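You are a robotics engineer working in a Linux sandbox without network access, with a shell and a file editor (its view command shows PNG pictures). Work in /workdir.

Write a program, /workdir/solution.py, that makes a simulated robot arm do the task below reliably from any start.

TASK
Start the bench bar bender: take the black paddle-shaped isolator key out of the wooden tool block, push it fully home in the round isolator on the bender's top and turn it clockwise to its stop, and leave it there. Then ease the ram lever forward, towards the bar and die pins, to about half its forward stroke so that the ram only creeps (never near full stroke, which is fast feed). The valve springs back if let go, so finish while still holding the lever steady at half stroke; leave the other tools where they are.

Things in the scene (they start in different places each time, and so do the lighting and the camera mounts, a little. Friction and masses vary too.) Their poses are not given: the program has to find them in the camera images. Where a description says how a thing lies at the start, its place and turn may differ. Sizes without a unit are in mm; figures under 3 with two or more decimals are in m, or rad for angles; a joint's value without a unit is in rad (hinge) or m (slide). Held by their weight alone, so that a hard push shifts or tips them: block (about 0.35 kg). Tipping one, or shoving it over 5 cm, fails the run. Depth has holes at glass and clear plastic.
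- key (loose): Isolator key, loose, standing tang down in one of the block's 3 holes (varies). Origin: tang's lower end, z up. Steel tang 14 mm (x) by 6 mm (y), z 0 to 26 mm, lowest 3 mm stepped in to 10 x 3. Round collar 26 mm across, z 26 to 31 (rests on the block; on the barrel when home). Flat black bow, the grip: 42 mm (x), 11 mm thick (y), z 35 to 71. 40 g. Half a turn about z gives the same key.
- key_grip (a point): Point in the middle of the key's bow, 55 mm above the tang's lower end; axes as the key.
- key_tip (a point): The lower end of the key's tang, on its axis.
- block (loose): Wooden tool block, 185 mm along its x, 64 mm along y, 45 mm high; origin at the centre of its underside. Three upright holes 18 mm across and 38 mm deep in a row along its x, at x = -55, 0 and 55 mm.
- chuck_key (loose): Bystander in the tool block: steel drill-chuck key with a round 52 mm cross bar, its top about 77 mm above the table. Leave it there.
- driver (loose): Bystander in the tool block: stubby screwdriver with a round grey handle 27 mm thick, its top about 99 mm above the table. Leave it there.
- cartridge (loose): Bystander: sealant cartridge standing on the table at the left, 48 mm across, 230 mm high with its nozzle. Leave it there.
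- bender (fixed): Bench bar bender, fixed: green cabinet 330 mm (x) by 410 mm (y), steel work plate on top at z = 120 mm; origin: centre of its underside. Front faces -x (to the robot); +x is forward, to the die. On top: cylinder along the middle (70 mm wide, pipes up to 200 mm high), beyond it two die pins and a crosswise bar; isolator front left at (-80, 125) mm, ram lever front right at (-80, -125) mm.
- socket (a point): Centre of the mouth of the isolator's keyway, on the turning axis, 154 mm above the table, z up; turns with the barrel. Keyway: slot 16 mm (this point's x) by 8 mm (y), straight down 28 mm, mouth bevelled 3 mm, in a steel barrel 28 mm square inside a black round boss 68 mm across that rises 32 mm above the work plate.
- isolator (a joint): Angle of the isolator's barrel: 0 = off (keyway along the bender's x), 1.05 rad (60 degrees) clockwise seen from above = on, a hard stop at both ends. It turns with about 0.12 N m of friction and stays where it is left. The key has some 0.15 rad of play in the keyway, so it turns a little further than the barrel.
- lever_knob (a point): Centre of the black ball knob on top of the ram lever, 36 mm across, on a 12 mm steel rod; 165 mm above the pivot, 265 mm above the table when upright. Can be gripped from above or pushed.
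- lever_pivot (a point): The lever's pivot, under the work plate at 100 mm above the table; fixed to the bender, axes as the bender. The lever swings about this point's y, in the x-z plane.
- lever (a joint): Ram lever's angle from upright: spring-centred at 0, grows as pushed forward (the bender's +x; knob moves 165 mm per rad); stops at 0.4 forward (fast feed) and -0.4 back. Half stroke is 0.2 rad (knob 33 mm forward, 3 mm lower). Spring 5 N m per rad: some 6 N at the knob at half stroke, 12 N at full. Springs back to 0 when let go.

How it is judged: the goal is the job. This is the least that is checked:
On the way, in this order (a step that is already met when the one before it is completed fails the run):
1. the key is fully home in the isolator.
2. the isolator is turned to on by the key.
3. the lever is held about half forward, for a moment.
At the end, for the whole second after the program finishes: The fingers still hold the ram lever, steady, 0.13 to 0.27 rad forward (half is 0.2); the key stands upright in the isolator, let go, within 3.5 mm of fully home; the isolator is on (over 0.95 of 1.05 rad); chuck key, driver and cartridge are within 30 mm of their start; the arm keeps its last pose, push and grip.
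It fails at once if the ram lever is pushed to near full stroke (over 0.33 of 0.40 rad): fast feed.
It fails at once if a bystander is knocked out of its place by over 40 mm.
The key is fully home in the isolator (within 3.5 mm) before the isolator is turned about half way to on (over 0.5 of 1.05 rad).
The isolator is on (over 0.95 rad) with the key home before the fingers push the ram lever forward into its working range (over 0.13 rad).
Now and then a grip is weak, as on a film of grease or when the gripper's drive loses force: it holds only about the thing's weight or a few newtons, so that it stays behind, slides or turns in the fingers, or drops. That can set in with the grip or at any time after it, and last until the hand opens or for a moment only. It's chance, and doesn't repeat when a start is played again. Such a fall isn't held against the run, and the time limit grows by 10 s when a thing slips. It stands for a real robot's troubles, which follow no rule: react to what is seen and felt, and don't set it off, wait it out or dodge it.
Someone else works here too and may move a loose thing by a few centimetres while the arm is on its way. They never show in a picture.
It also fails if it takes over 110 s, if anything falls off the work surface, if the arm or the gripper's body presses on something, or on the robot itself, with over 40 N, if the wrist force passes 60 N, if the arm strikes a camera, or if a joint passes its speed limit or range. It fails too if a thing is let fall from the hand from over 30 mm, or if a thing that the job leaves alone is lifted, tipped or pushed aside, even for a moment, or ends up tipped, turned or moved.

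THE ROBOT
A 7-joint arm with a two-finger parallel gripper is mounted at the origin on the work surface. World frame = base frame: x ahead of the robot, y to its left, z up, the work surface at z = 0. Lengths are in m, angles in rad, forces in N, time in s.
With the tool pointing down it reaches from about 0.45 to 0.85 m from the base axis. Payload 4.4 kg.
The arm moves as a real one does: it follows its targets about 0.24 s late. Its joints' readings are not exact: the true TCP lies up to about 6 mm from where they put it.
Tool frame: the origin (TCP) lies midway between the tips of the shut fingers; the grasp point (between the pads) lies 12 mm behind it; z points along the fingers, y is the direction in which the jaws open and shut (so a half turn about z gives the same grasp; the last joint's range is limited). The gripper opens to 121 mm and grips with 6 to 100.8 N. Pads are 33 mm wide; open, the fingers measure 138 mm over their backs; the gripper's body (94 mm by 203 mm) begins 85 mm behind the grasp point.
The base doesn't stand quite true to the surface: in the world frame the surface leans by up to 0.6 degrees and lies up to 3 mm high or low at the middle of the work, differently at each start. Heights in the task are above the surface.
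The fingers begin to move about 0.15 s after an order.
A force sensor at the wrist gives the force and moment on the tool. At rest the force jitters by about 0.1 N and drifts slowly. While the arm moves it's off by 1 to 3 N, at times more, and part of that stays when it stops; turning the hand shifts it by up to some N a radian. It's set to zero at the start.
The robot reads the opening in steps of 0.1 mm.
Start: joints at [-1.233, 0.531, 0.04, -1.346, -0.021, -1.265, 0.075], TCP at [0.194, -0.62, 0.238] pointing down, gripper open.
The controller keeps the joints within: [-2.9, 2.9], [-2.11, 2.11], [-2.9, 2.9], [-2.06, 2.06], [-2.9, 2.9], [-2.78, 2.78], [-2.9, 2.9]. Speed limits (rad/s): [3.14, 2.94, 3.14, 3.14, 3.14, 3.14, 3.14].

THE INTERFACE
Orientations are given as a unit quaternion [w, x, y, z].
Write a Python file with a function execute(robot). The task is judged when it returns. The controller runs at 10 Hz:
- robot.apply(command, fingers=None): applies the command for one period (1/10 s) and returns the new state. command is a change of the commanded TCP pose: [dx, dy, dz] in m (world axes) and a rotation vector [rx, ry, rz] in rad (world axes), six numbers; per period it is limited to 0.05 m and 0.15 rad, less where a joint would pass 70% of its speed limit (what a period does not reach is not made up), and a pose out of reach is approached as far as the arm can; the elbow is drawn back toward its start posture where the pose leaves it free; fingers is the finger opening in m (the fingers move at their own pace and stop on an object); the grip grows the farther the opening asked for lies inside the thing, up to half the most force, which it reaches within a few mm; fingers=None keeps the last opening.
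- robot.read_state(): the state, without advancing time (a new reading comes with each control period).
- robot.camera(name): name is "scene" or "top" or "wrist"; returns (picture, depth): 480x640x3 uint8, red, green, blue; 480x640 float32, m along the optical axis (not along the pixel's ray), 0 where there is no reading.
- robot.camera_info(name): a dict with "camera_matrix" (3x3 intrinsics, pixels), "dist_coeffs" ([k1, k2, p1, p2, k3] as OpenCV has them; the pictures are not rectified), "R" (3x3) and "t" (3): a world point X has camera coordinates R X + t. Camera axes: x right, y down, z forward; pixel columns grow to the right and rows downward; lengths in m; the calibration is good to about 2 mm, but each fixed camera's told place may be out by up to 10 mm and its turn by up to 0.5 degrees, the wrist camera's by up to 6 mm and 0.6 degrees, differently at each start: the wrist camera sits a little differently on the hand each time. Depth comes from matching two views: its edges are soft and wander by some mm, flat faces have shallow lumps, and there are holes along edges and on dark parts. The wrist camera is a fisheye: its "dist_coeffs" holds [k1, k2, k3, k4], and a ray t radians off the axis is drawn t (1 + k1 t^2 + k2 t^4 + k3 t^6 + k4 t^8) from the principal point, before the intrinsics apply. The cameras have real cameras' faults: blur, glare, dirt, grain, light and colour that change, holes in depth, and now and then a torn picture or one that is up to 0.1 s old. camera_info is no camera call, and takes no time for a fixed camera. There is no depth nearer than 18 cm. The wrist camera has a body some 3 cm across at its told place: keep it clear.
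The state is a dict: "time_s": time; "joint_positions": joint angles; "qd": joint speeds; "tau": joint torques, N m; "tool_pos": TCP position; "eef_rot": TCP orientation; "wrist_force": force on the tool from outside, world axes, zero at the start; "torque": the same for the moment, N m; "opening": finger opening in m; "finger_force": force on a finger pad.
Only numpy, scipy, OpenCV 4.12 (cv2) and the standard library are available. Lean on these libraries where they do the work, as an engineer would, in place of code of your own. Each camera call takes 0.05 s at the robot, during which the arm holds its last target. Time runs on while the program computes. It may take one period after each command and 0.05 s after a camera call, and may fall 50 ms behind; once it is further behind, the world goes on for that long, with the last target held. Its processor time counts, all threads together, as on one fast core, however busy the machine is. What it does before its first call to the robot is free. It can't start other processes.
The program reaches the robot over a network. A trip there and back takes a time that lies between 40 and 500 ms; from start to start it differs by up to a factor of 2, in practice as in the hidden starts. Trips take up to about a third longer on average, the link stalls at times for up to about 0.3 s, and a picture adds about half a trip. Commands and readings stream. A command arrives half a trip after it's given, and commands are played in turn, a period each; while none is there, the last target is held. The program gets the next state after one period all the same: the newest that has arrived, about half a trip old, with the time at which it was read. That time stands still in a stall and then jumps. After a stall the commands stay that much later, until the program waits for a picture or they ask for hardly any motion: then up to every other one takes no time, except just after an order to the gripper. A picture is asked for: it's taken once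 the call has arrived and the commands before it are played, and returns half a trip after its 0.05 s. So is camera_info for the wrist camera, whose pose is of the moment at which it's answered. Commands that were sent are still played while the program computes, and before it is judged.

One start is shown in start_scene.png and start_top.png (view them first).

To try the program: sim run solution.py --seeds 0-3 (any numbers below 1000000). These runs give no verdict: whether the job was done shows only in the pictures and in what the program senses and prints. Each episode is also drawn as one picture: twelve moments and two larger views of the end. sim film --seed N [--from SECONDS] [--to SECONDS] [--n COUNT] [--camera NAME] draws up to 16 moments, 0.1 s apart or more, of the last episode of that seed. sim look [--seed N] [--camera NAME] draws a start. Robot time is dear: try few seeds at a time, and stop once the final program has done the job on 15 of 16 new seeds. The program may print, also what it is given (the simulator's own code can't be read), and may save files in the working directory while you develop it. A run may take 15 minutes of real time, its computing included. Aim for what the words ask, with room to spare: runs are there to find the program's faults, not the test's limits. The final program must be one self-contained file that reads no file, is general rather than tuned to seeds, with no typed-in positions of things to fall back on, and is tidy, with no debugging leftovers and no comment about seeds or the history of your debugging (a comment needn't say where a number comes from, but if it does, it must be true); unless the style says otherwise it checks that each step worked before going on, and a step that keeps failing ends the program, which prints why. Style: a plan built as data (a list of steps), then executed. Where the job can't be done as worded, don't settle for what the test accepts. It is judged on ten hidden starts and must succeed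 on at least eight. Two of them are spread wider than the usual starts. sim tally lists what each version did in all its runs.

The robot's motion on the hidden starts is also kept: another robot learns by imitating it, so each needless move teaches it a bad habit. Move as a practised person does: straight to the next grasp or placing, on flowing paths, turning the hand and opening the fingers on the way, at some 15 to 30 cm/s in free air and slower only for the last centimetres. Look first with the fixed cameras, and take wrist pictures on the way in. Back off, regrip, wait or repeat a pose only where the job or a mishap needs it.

View /workdir/start_scene.png

View /workdir/start_top.png

```bash
cd /workdir; ls -la; sim --help; sim run --help; sim look --help; sim film --help; nproc; python3 -V; python3 -c "import matplotlib"
```

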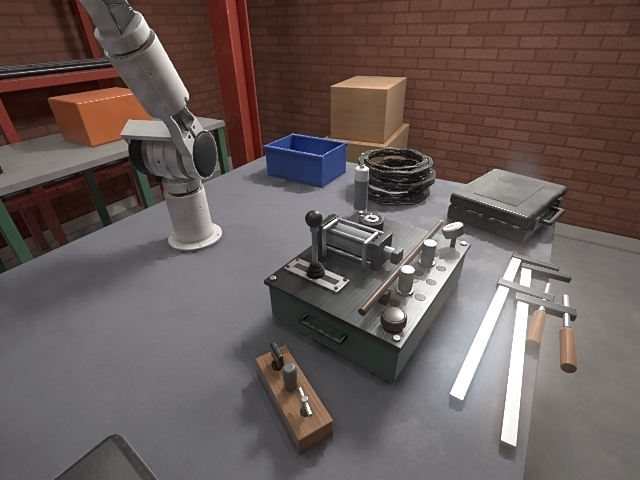

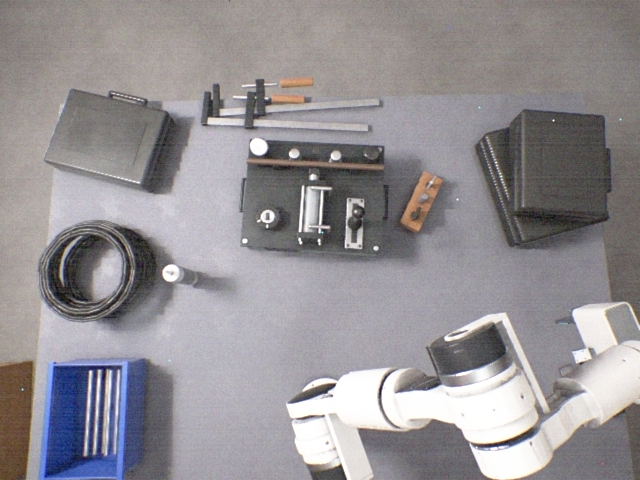

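```text
total 852
drwxr-xr-x  3 agent agent   4096 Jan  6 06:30 .
drwxr-xr-x 23 root  root    4096 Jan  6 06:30 ..
drwxr-xr-x  2 agent agent   4096 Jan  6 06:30 pics
-rw-r--r--  1 agent agent 364592 Jan  1  1970 start_scene.png
-rw-r--r--  1 agent agent 487749 Jan  1  1970 start_top.png
usage: sim [-h] {run,look,film,tally} ...

positional arguments:
  {run,look,film,tally}

options:
  -h, --help            show this help message and exit
usage: sim run [-h] [--seeds SEEDS] [--film] program

positional arguments:
  program

options:
  -h, --help     show this help message and exit
  --seeds SEEDS
  --film
usage: sim look [-h] [--seed SEED] [--camera CAMERA]

options:
  -h, --help       show this help message and exit
  --seed SEED
  --camera CAMERA
usage: sim film [-h] [--seed SEED] [--from START] [--to STOP] [--n N]
                [--camera CAMERA]

options:
  -h, --help       show this help message and exit
  --seed SEED
  --from START
  --to STOP
  --n N
  --camera CAMERA
4
Python 3.13.15
Traceback (most recent call last):
  File "<string>", line 1, in <module>
    import matplotlib
ModuleNotFoundError: No module named 'matplotlib'
```

```bash
cd /workdir; mkdir -p data; cat > grab.py <<'E'
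import numpy as np, pickle, time, os, glob
def execute(robot):
    d={}
    s=robot.read_state(); print(s)
    for n in ("top","scene","wrist"):
        d[n]=(robot.camera(n),robot.camera_info(n)); print(n,d[n][1],robot.read_state()['time_s'])
    d['top2']=(robot.camera('top'),d['top'][1])
    d['state']=s
    k=len(glob.glob('/workdir/data/g*.pkl'))
    pickle.dump(d,open('/workdir/data/g%d.pkl'%k,'wb'))
E
sim run grab.py --seeds 0; ls data pics; sim tally
```

```text
seed 0: ran (3.03 s, 0.22 s of it while the program computed)
  peaks (forces smoothed over 0.04 s; joint_speed as a share of its limit): {'wrist_N': 0.03, 'joint_speed': 0.0}
  printed:
    {'time_s': 0.0, 'joint_positions': array([-1.23271593,  0.531199  ,  0.04040299, -1.34648049, -0.02127056,
           -1.26506386,  0.07543643]), 'qd': array([-1.23874086e-03, -6.62051891e-04, -8.85274911e-04, -1.44018793e-04,
            5.32841894e-04,  1.60617468e-03,  9.86751935e-05]), 'tau': array([-1.23692687e-01, -4.93690500e+01, -2.12657736e+00,  1.68150332e+01,
           -1.04925232e+00,  2.31148299e-02,  1.40386442e-02]), 'tool_pos': array([ 0.19443675, -0.61987234,  0.23821405]), 'eef_rot': array([-2.70482902e-04,  8.05991865e-01, -5.91926492e-01, -2.60217776e-04]), 'wrist_force': array([0., 0., 0.]), 'torque': array([-0.00212999, -0.00137776, -0.00320384]), 'finger_force': 0.0, 'opening': 0.121158}
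    top {'camera_matrix': array([[433.78,   0.  , 318.95],
           [  0.  , 433.28, 238.38],
           [  0.  ,   0.  ,   1.  ]]), 'dist_coeffs': array([-0.05472,  0.0615 ,  0.0004 ,  0.00075, -0.02051]), 'R': array([[ 0.00808044, -0.99995395, -0.00517741],
           [-0.98550282, -0.00708599, -0.169511  ],
           [ 0.1694665 ,  0.00647207, -0.9855147 ]]), 't': array([-5.75384260e-04,  5.13168384e-01,  1.31229945e+00])} 0.45
    scene {'camera_matrix': array([[348.66666667,   0.        , 319.83333333],
           [  0.        , 348.66666667, 239.83333333],
           [  0.        ,   0.        ,   1.        ]]), 'dist_coeffs': array([0., 0., 0., 0., 0.]), 'R': array([[ 0.845165  ,  0.53446235,  0.00679062],
           [ 0.27230415, -0.41960287, -0.86590062],
           [-0.45994192,  0.73367801, -0.50016998]]), 't': array([-0.40718044,  0.01464895,  1.18052458])} 0.7917
    wrist {'camera_matrix': array([[299.452,   0.   , 323.8  ],
           [  0.   , 299.64 , 224.608],
           [  0.   ,   0.   ,   1.   ]]), 'dist_coeffs': array([-0.02072, -0.00392,  0.00269, -0.00127]), 'R': array([[-9.54222008e-01, -2.99099198e-01, -1.71361033e-04],
           [-2.90712440e-01,  9.27330547e-01,  2.35678456e-01],
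           [-7.03323287e-02,  2.24939386e-01, -9.71831074e-01]]), 't': array([0.0084519 , 0.59974326, 0.60751047])} 1.3083
1 run
data:
g0.pkl

pics:
version 1, grab.py: 1 runs, on seeds 0; peak wrist force 0 N, highest fall 0 mm, largest shift of a thing to be left alone 0 mm
The program as it stands hasn't run.
```

```bash
cd /workdir; sim run grab.py --seeds 1-5 | grep -E "seed|scene|top"; ls data pics; cat > v.py <<'E'
import pickle,cv2,numpy as np
rows=[]
for k in range(6):
    d=pickle.load(open(f'data/g{k}.pkl','rb'))
    rows.append(np.hstack([d[n][0][0][...,::-1] for n in('top','scene','wrist')]))
cv2.imwrite('a.png',np.vstack(rows[:3]));cv2.imwrite('b.png',np.vstack(rows[3:]))
E
python3 v.py
```

View /workdir/a.png

View /workdir/b.png

```text
seed 1: ran (3.75 s, 0.06 s of it while the program computed)
    top {'camera_matrix': array([[433.78,   0.  , 318.95],
    scene {'camera_matrix': array([[348.66666667,   0.        , 319.83333333],
seed 2: ran (3.82 s)
    top {'camera_matrix': array([[433.78,   0.  , 318.95],
    scene {'camera_matrix': array([[348.66666667,   0.        , 319.83333333],
seed 3: ran (3.52 s)
    top {'camera_matrix': array([[433.78,   0.  , 318.95],
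    scene {'camera_matrix': array([[348.66666667,   0.        , 319.83333333],
seed 4: ran (2.85 s)
    top {'camera_matrix': array([[433.78,   0.  , 318.95],
    scene {'camera_matrix': array([[348.66666667,   0.        , 319.83333333],
seed 5: ran (4.06 s)
    top {'camera_matrix': array([[433.78,   0.  , 318.95],
    scene {'camera_matrix': array([[348.66666667,   0.        , 319.83333333],
data:
g0.pkl
g1.pkl
g2.pkl
g3.pkl
g4.pkl
g5.pkl

pics:
```

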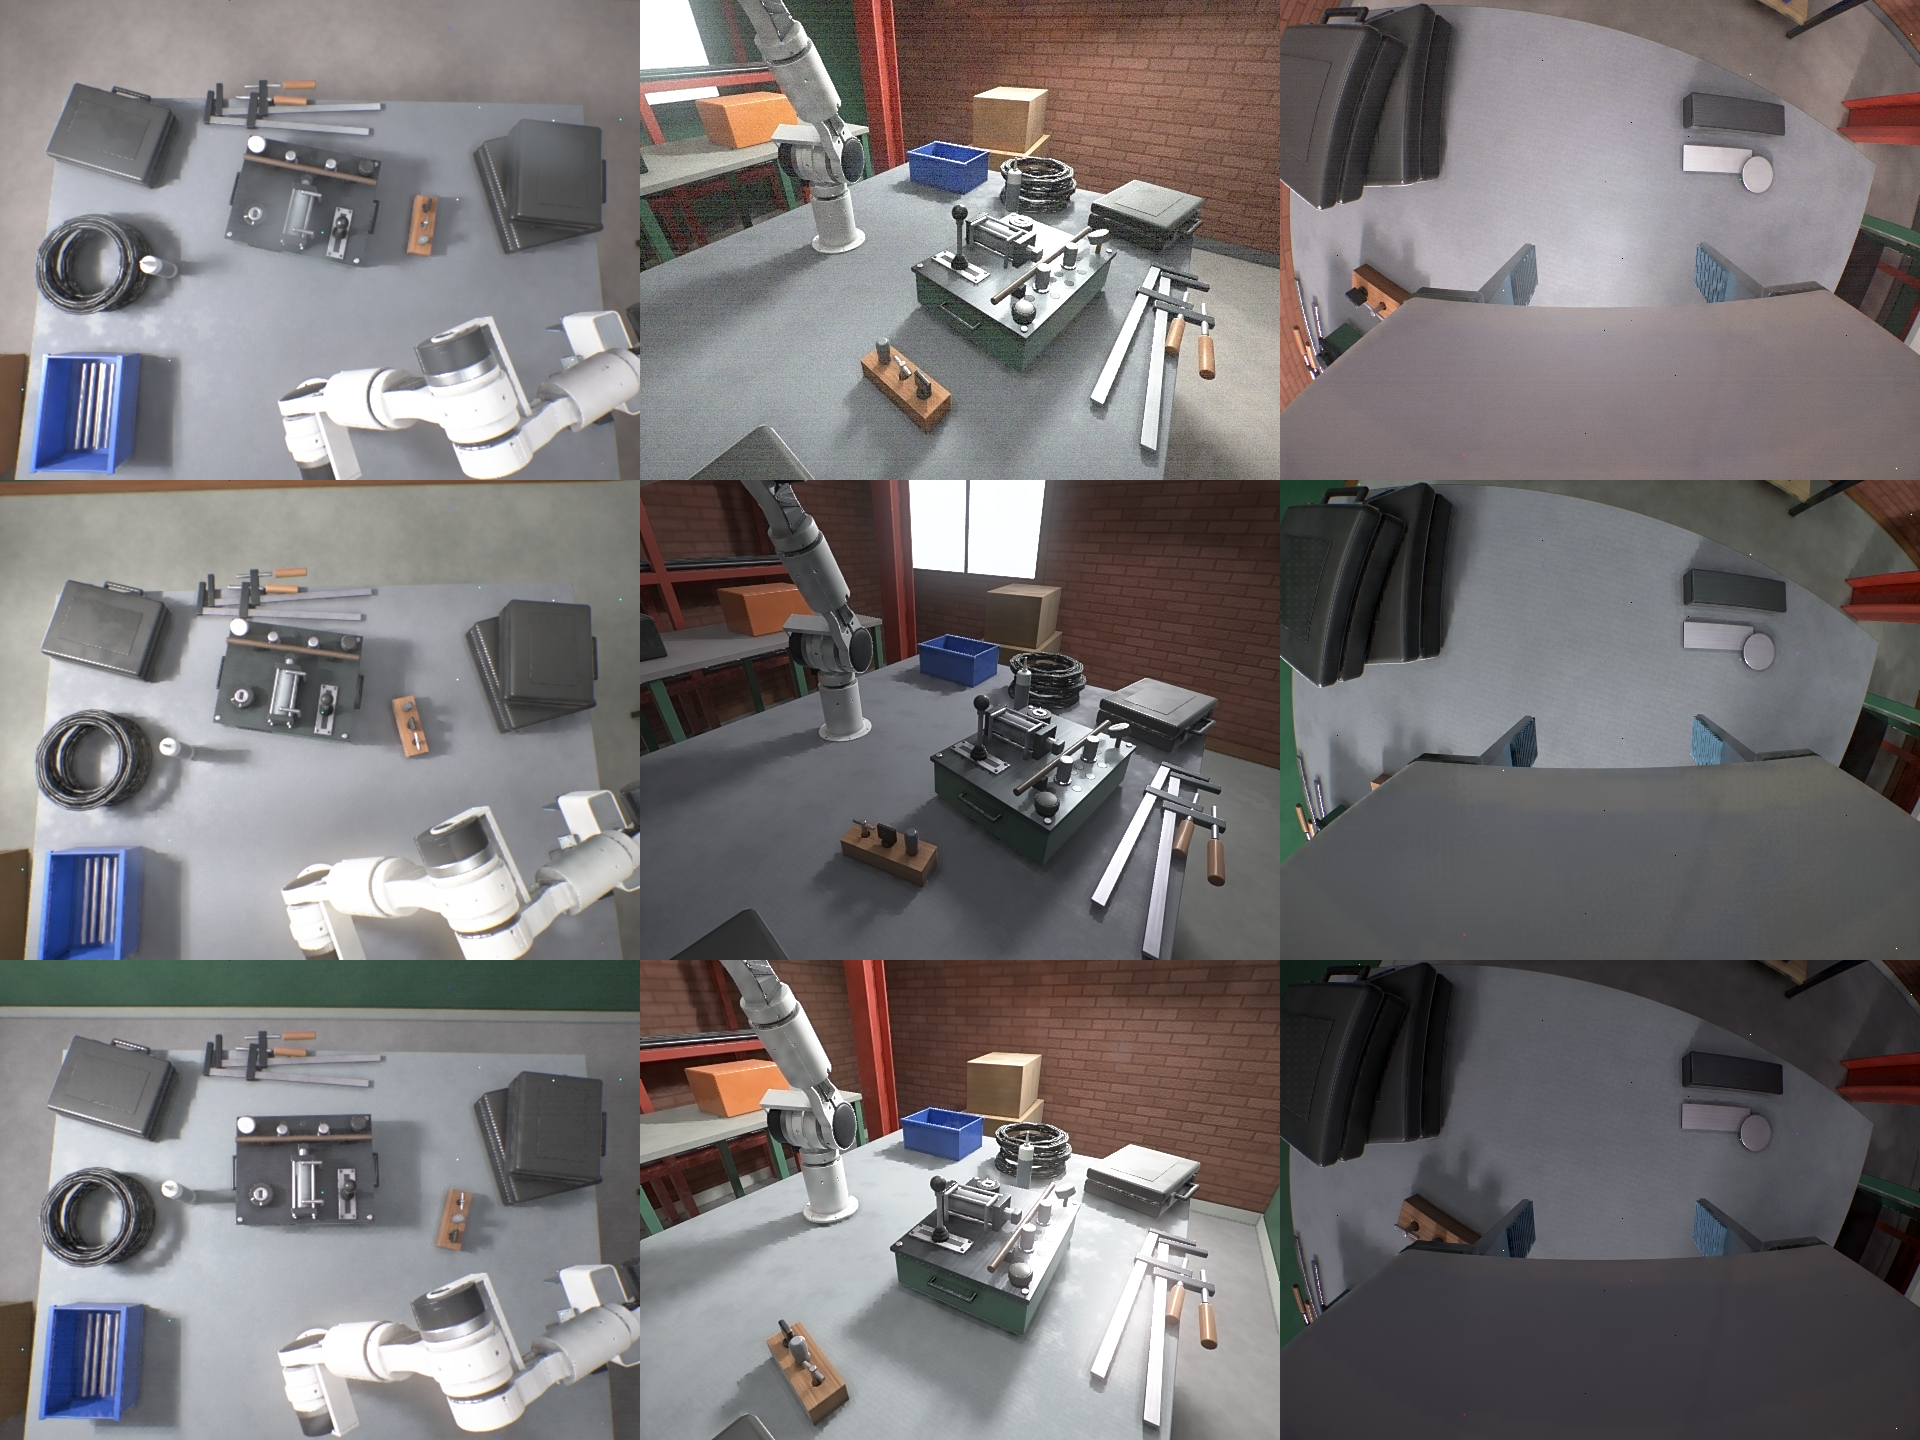

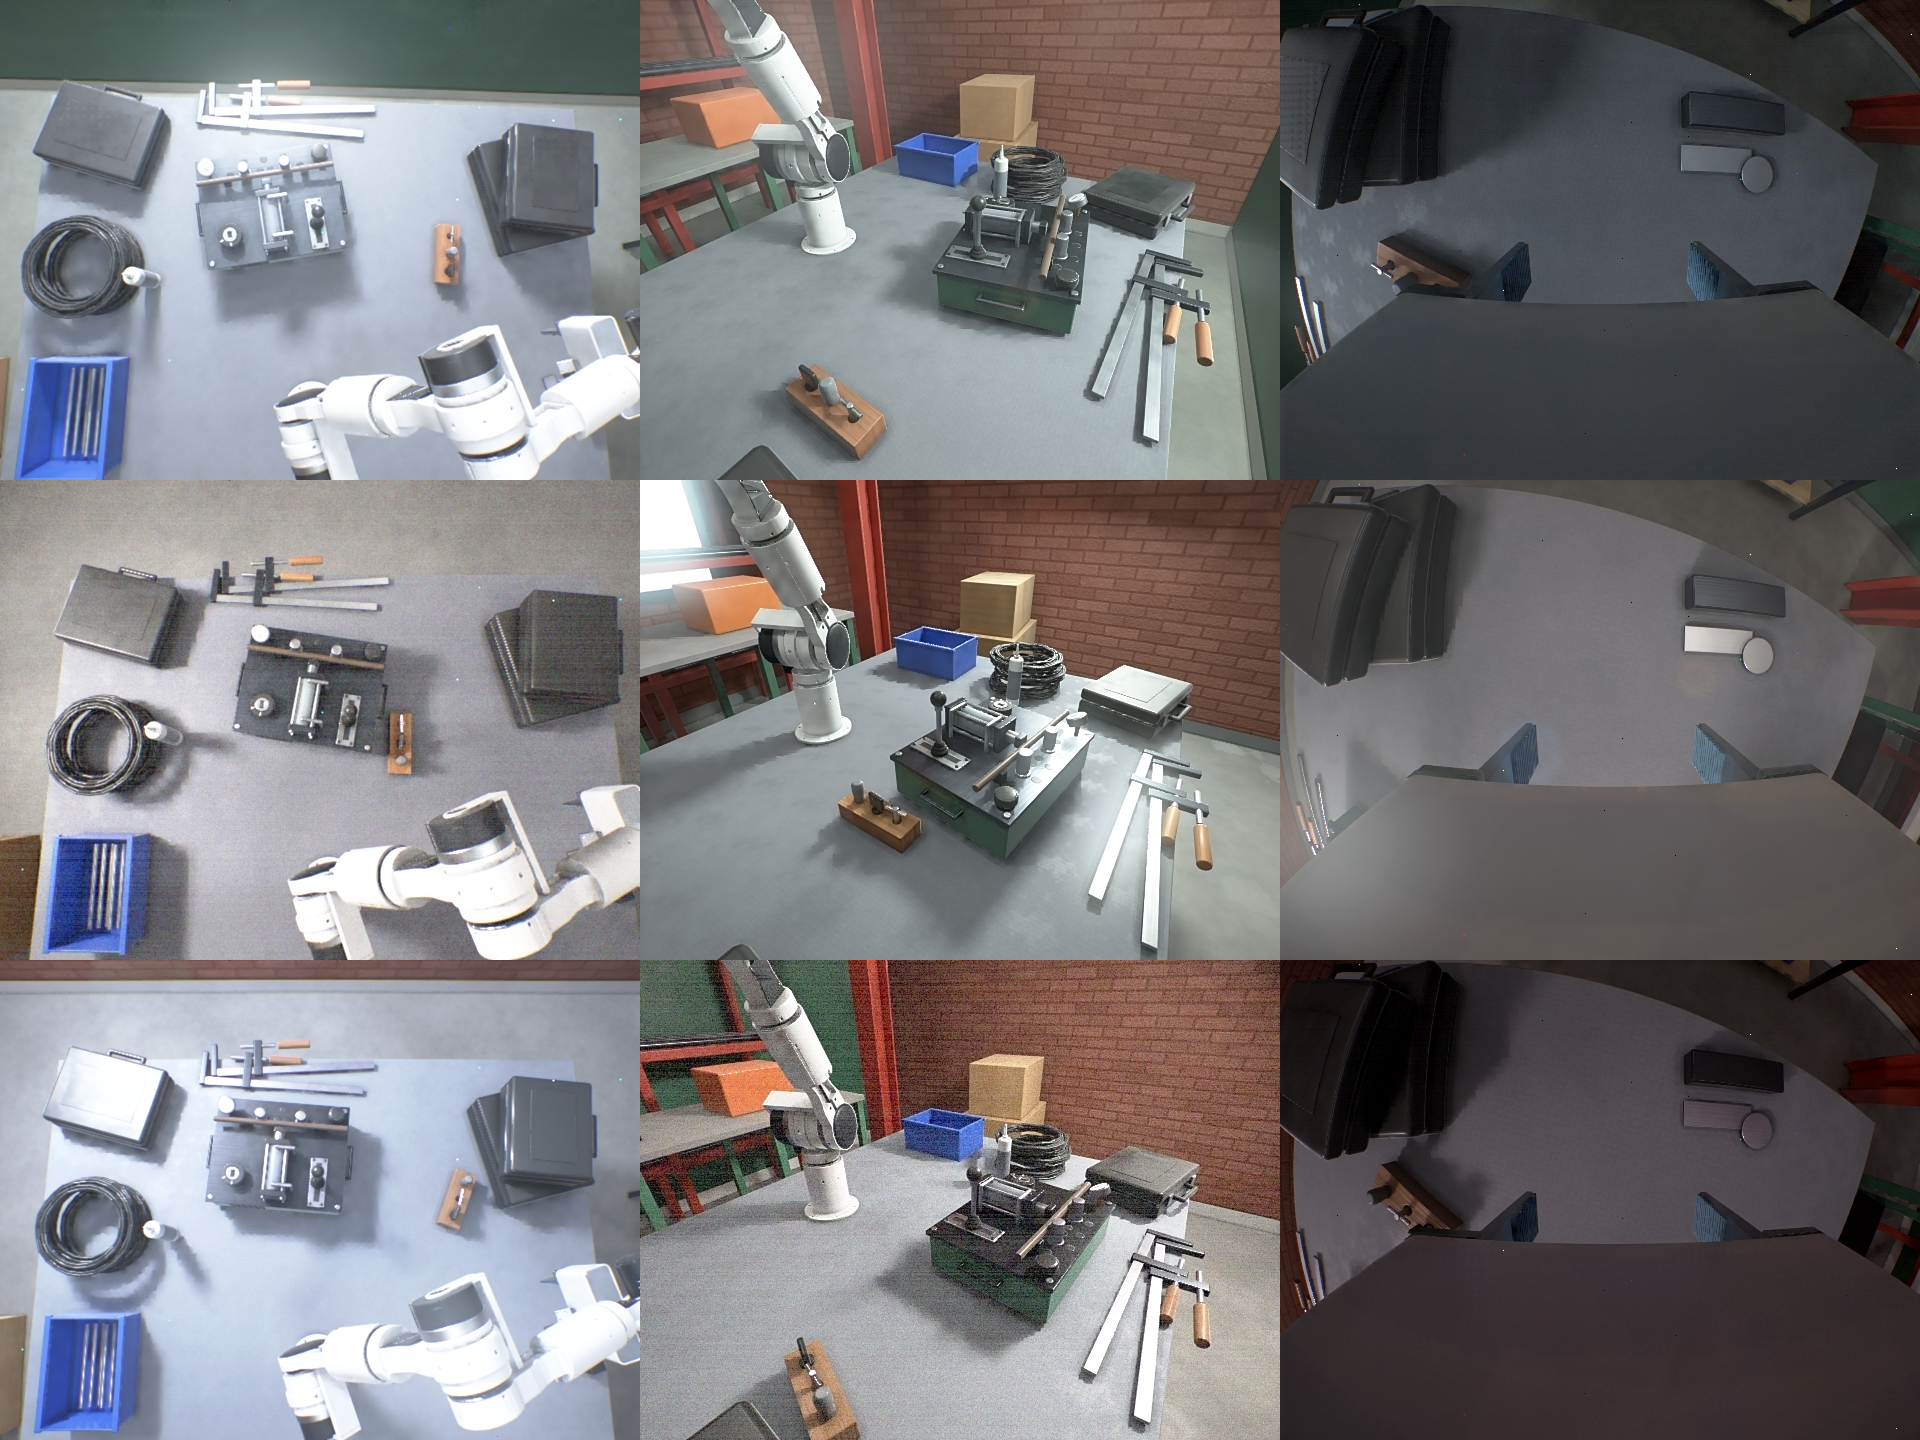

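```bash
cd /workdir; cat > lib.py <<'E'
import pickle,cv2,numpy as np
from scipy.spatial.transform import Rotation as Rot
np.set_printoptions(precision=4,suppress=True,linewidth=150)
def rays(info,fish):
    uv=np.stack(np.meshgrid(np.arange(640.),np.arange(480.)),-1).reshape(-1,1,2)
    f=cv2.fisheye.undistortPoints if fish else cv2.undistortPoints
    n=f(uv,info['camera_matrix'],info['dist_coeffs']).reshape(480,640,2)
    return np.dstack([n,np.ones((480,640))])
def cloud(v,fish=False):
    (im,d),info=v
    P=(rays(info,fish)*d[...,None]-info['t'])@info['R']
    return P,d>0
def hmap(P,ok,x0,x1,y0,y1,res,zmax=0.3):
    p=P[ok]; H=np.full((int((x1-x0)/res),int((y1-y0)/res)),-1.)
    i=((x1-p[:,0])/res).astype(int);j=((y1-p[:,1])/res).astype(int)
    m=(i>=0)&(i<H.shape[0])&(j>=0)&(j<H.shape[1])&(p[:,2]<zmax)
    np.maximum.at(H,(i[m],j[m]),p[m,2]);return H
def col(H,lo=-0.01,hi=0.3):
    c=cv2.applyColorMap(np.clip((H-lo)/(hi-lo)*255,0,255).astype(np.uint8),cv2.COLORMAP_TURBO);c[H<-0.5]=0;return c
E
cat > v.py <<'E'
from lib import *
rows=[]
for k in (0,3,4):
    d=pickle.load(open(f'data/g{k}.pkl','rb'))
    r=[]
    for n in ('top','scene'):
        P,ok=cloud(d[n]); z=np.where(ok,P[...,2],-1)
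        c=col(z)
        c=c[100:320,180:500] if n=='top' else c[180:480,100:536]
        r.append(cv2.resize(c,(960,660),interpolation=cv2.INTER_NEAREST))
    rows.append(np.hstack(r))
    s=d['state'];i=d['wrist'][1];Rt=Rot.from_quat(s['eef_rot'],scalar_first=True).as_matrix()
    print(Rt.T@(-i['R'].T@i['t']-s['tool_pos']));print(Rt.T@i['R'].T)
    print([-d[n][1]['R'].T@d[n][1]['t'] for n in ('top','scene')])
print(Rt)
cv2.imwrite('a.png',np.vstack(rows))
E
python3 v.py
```

View /workdir/a.png

```text
[ 0.0762 -0.0083 -0.2109]
[[-0.0002 -0.972  -0.235 ]
 [ 1.     -0.0001 -0.0001]
 [ 0.     -0.235   0.972 ]]
[array([ 0.2833, -0.0054,  1.3803]), array([ 0.8831, -0.6424,  0.6059])]
[ 0.0762 -0.0083 -0.2109]
[[-0.0002 -0.972  -0.2349]
 [ 1.     -0.0002 -0.0001]
 [ 0.0001 -0.2349  0.972 ]]
[array([0.2887, 0.0252, 1.3579]), array([ 0.8739, -0.6167,  0.6006])]
[ 0.0762 -0.0082 -0.2109]
[[-0.0002 -0.972  -0.235 ]
 [ 1.     -0.0002 -0.0001]
 [ 0.0001 -0.235   0.972 ]]
[array([ 0.2764, -0.0156,  1.3609]), array([ 0.8532, -0.6136,  0.5932])]
[[ 0.2993 -0.9542 -0.0003]
 [-0.9542 -0.2993  0.0013]
 [-0.0013 -0.0001 -1.    ]]
```

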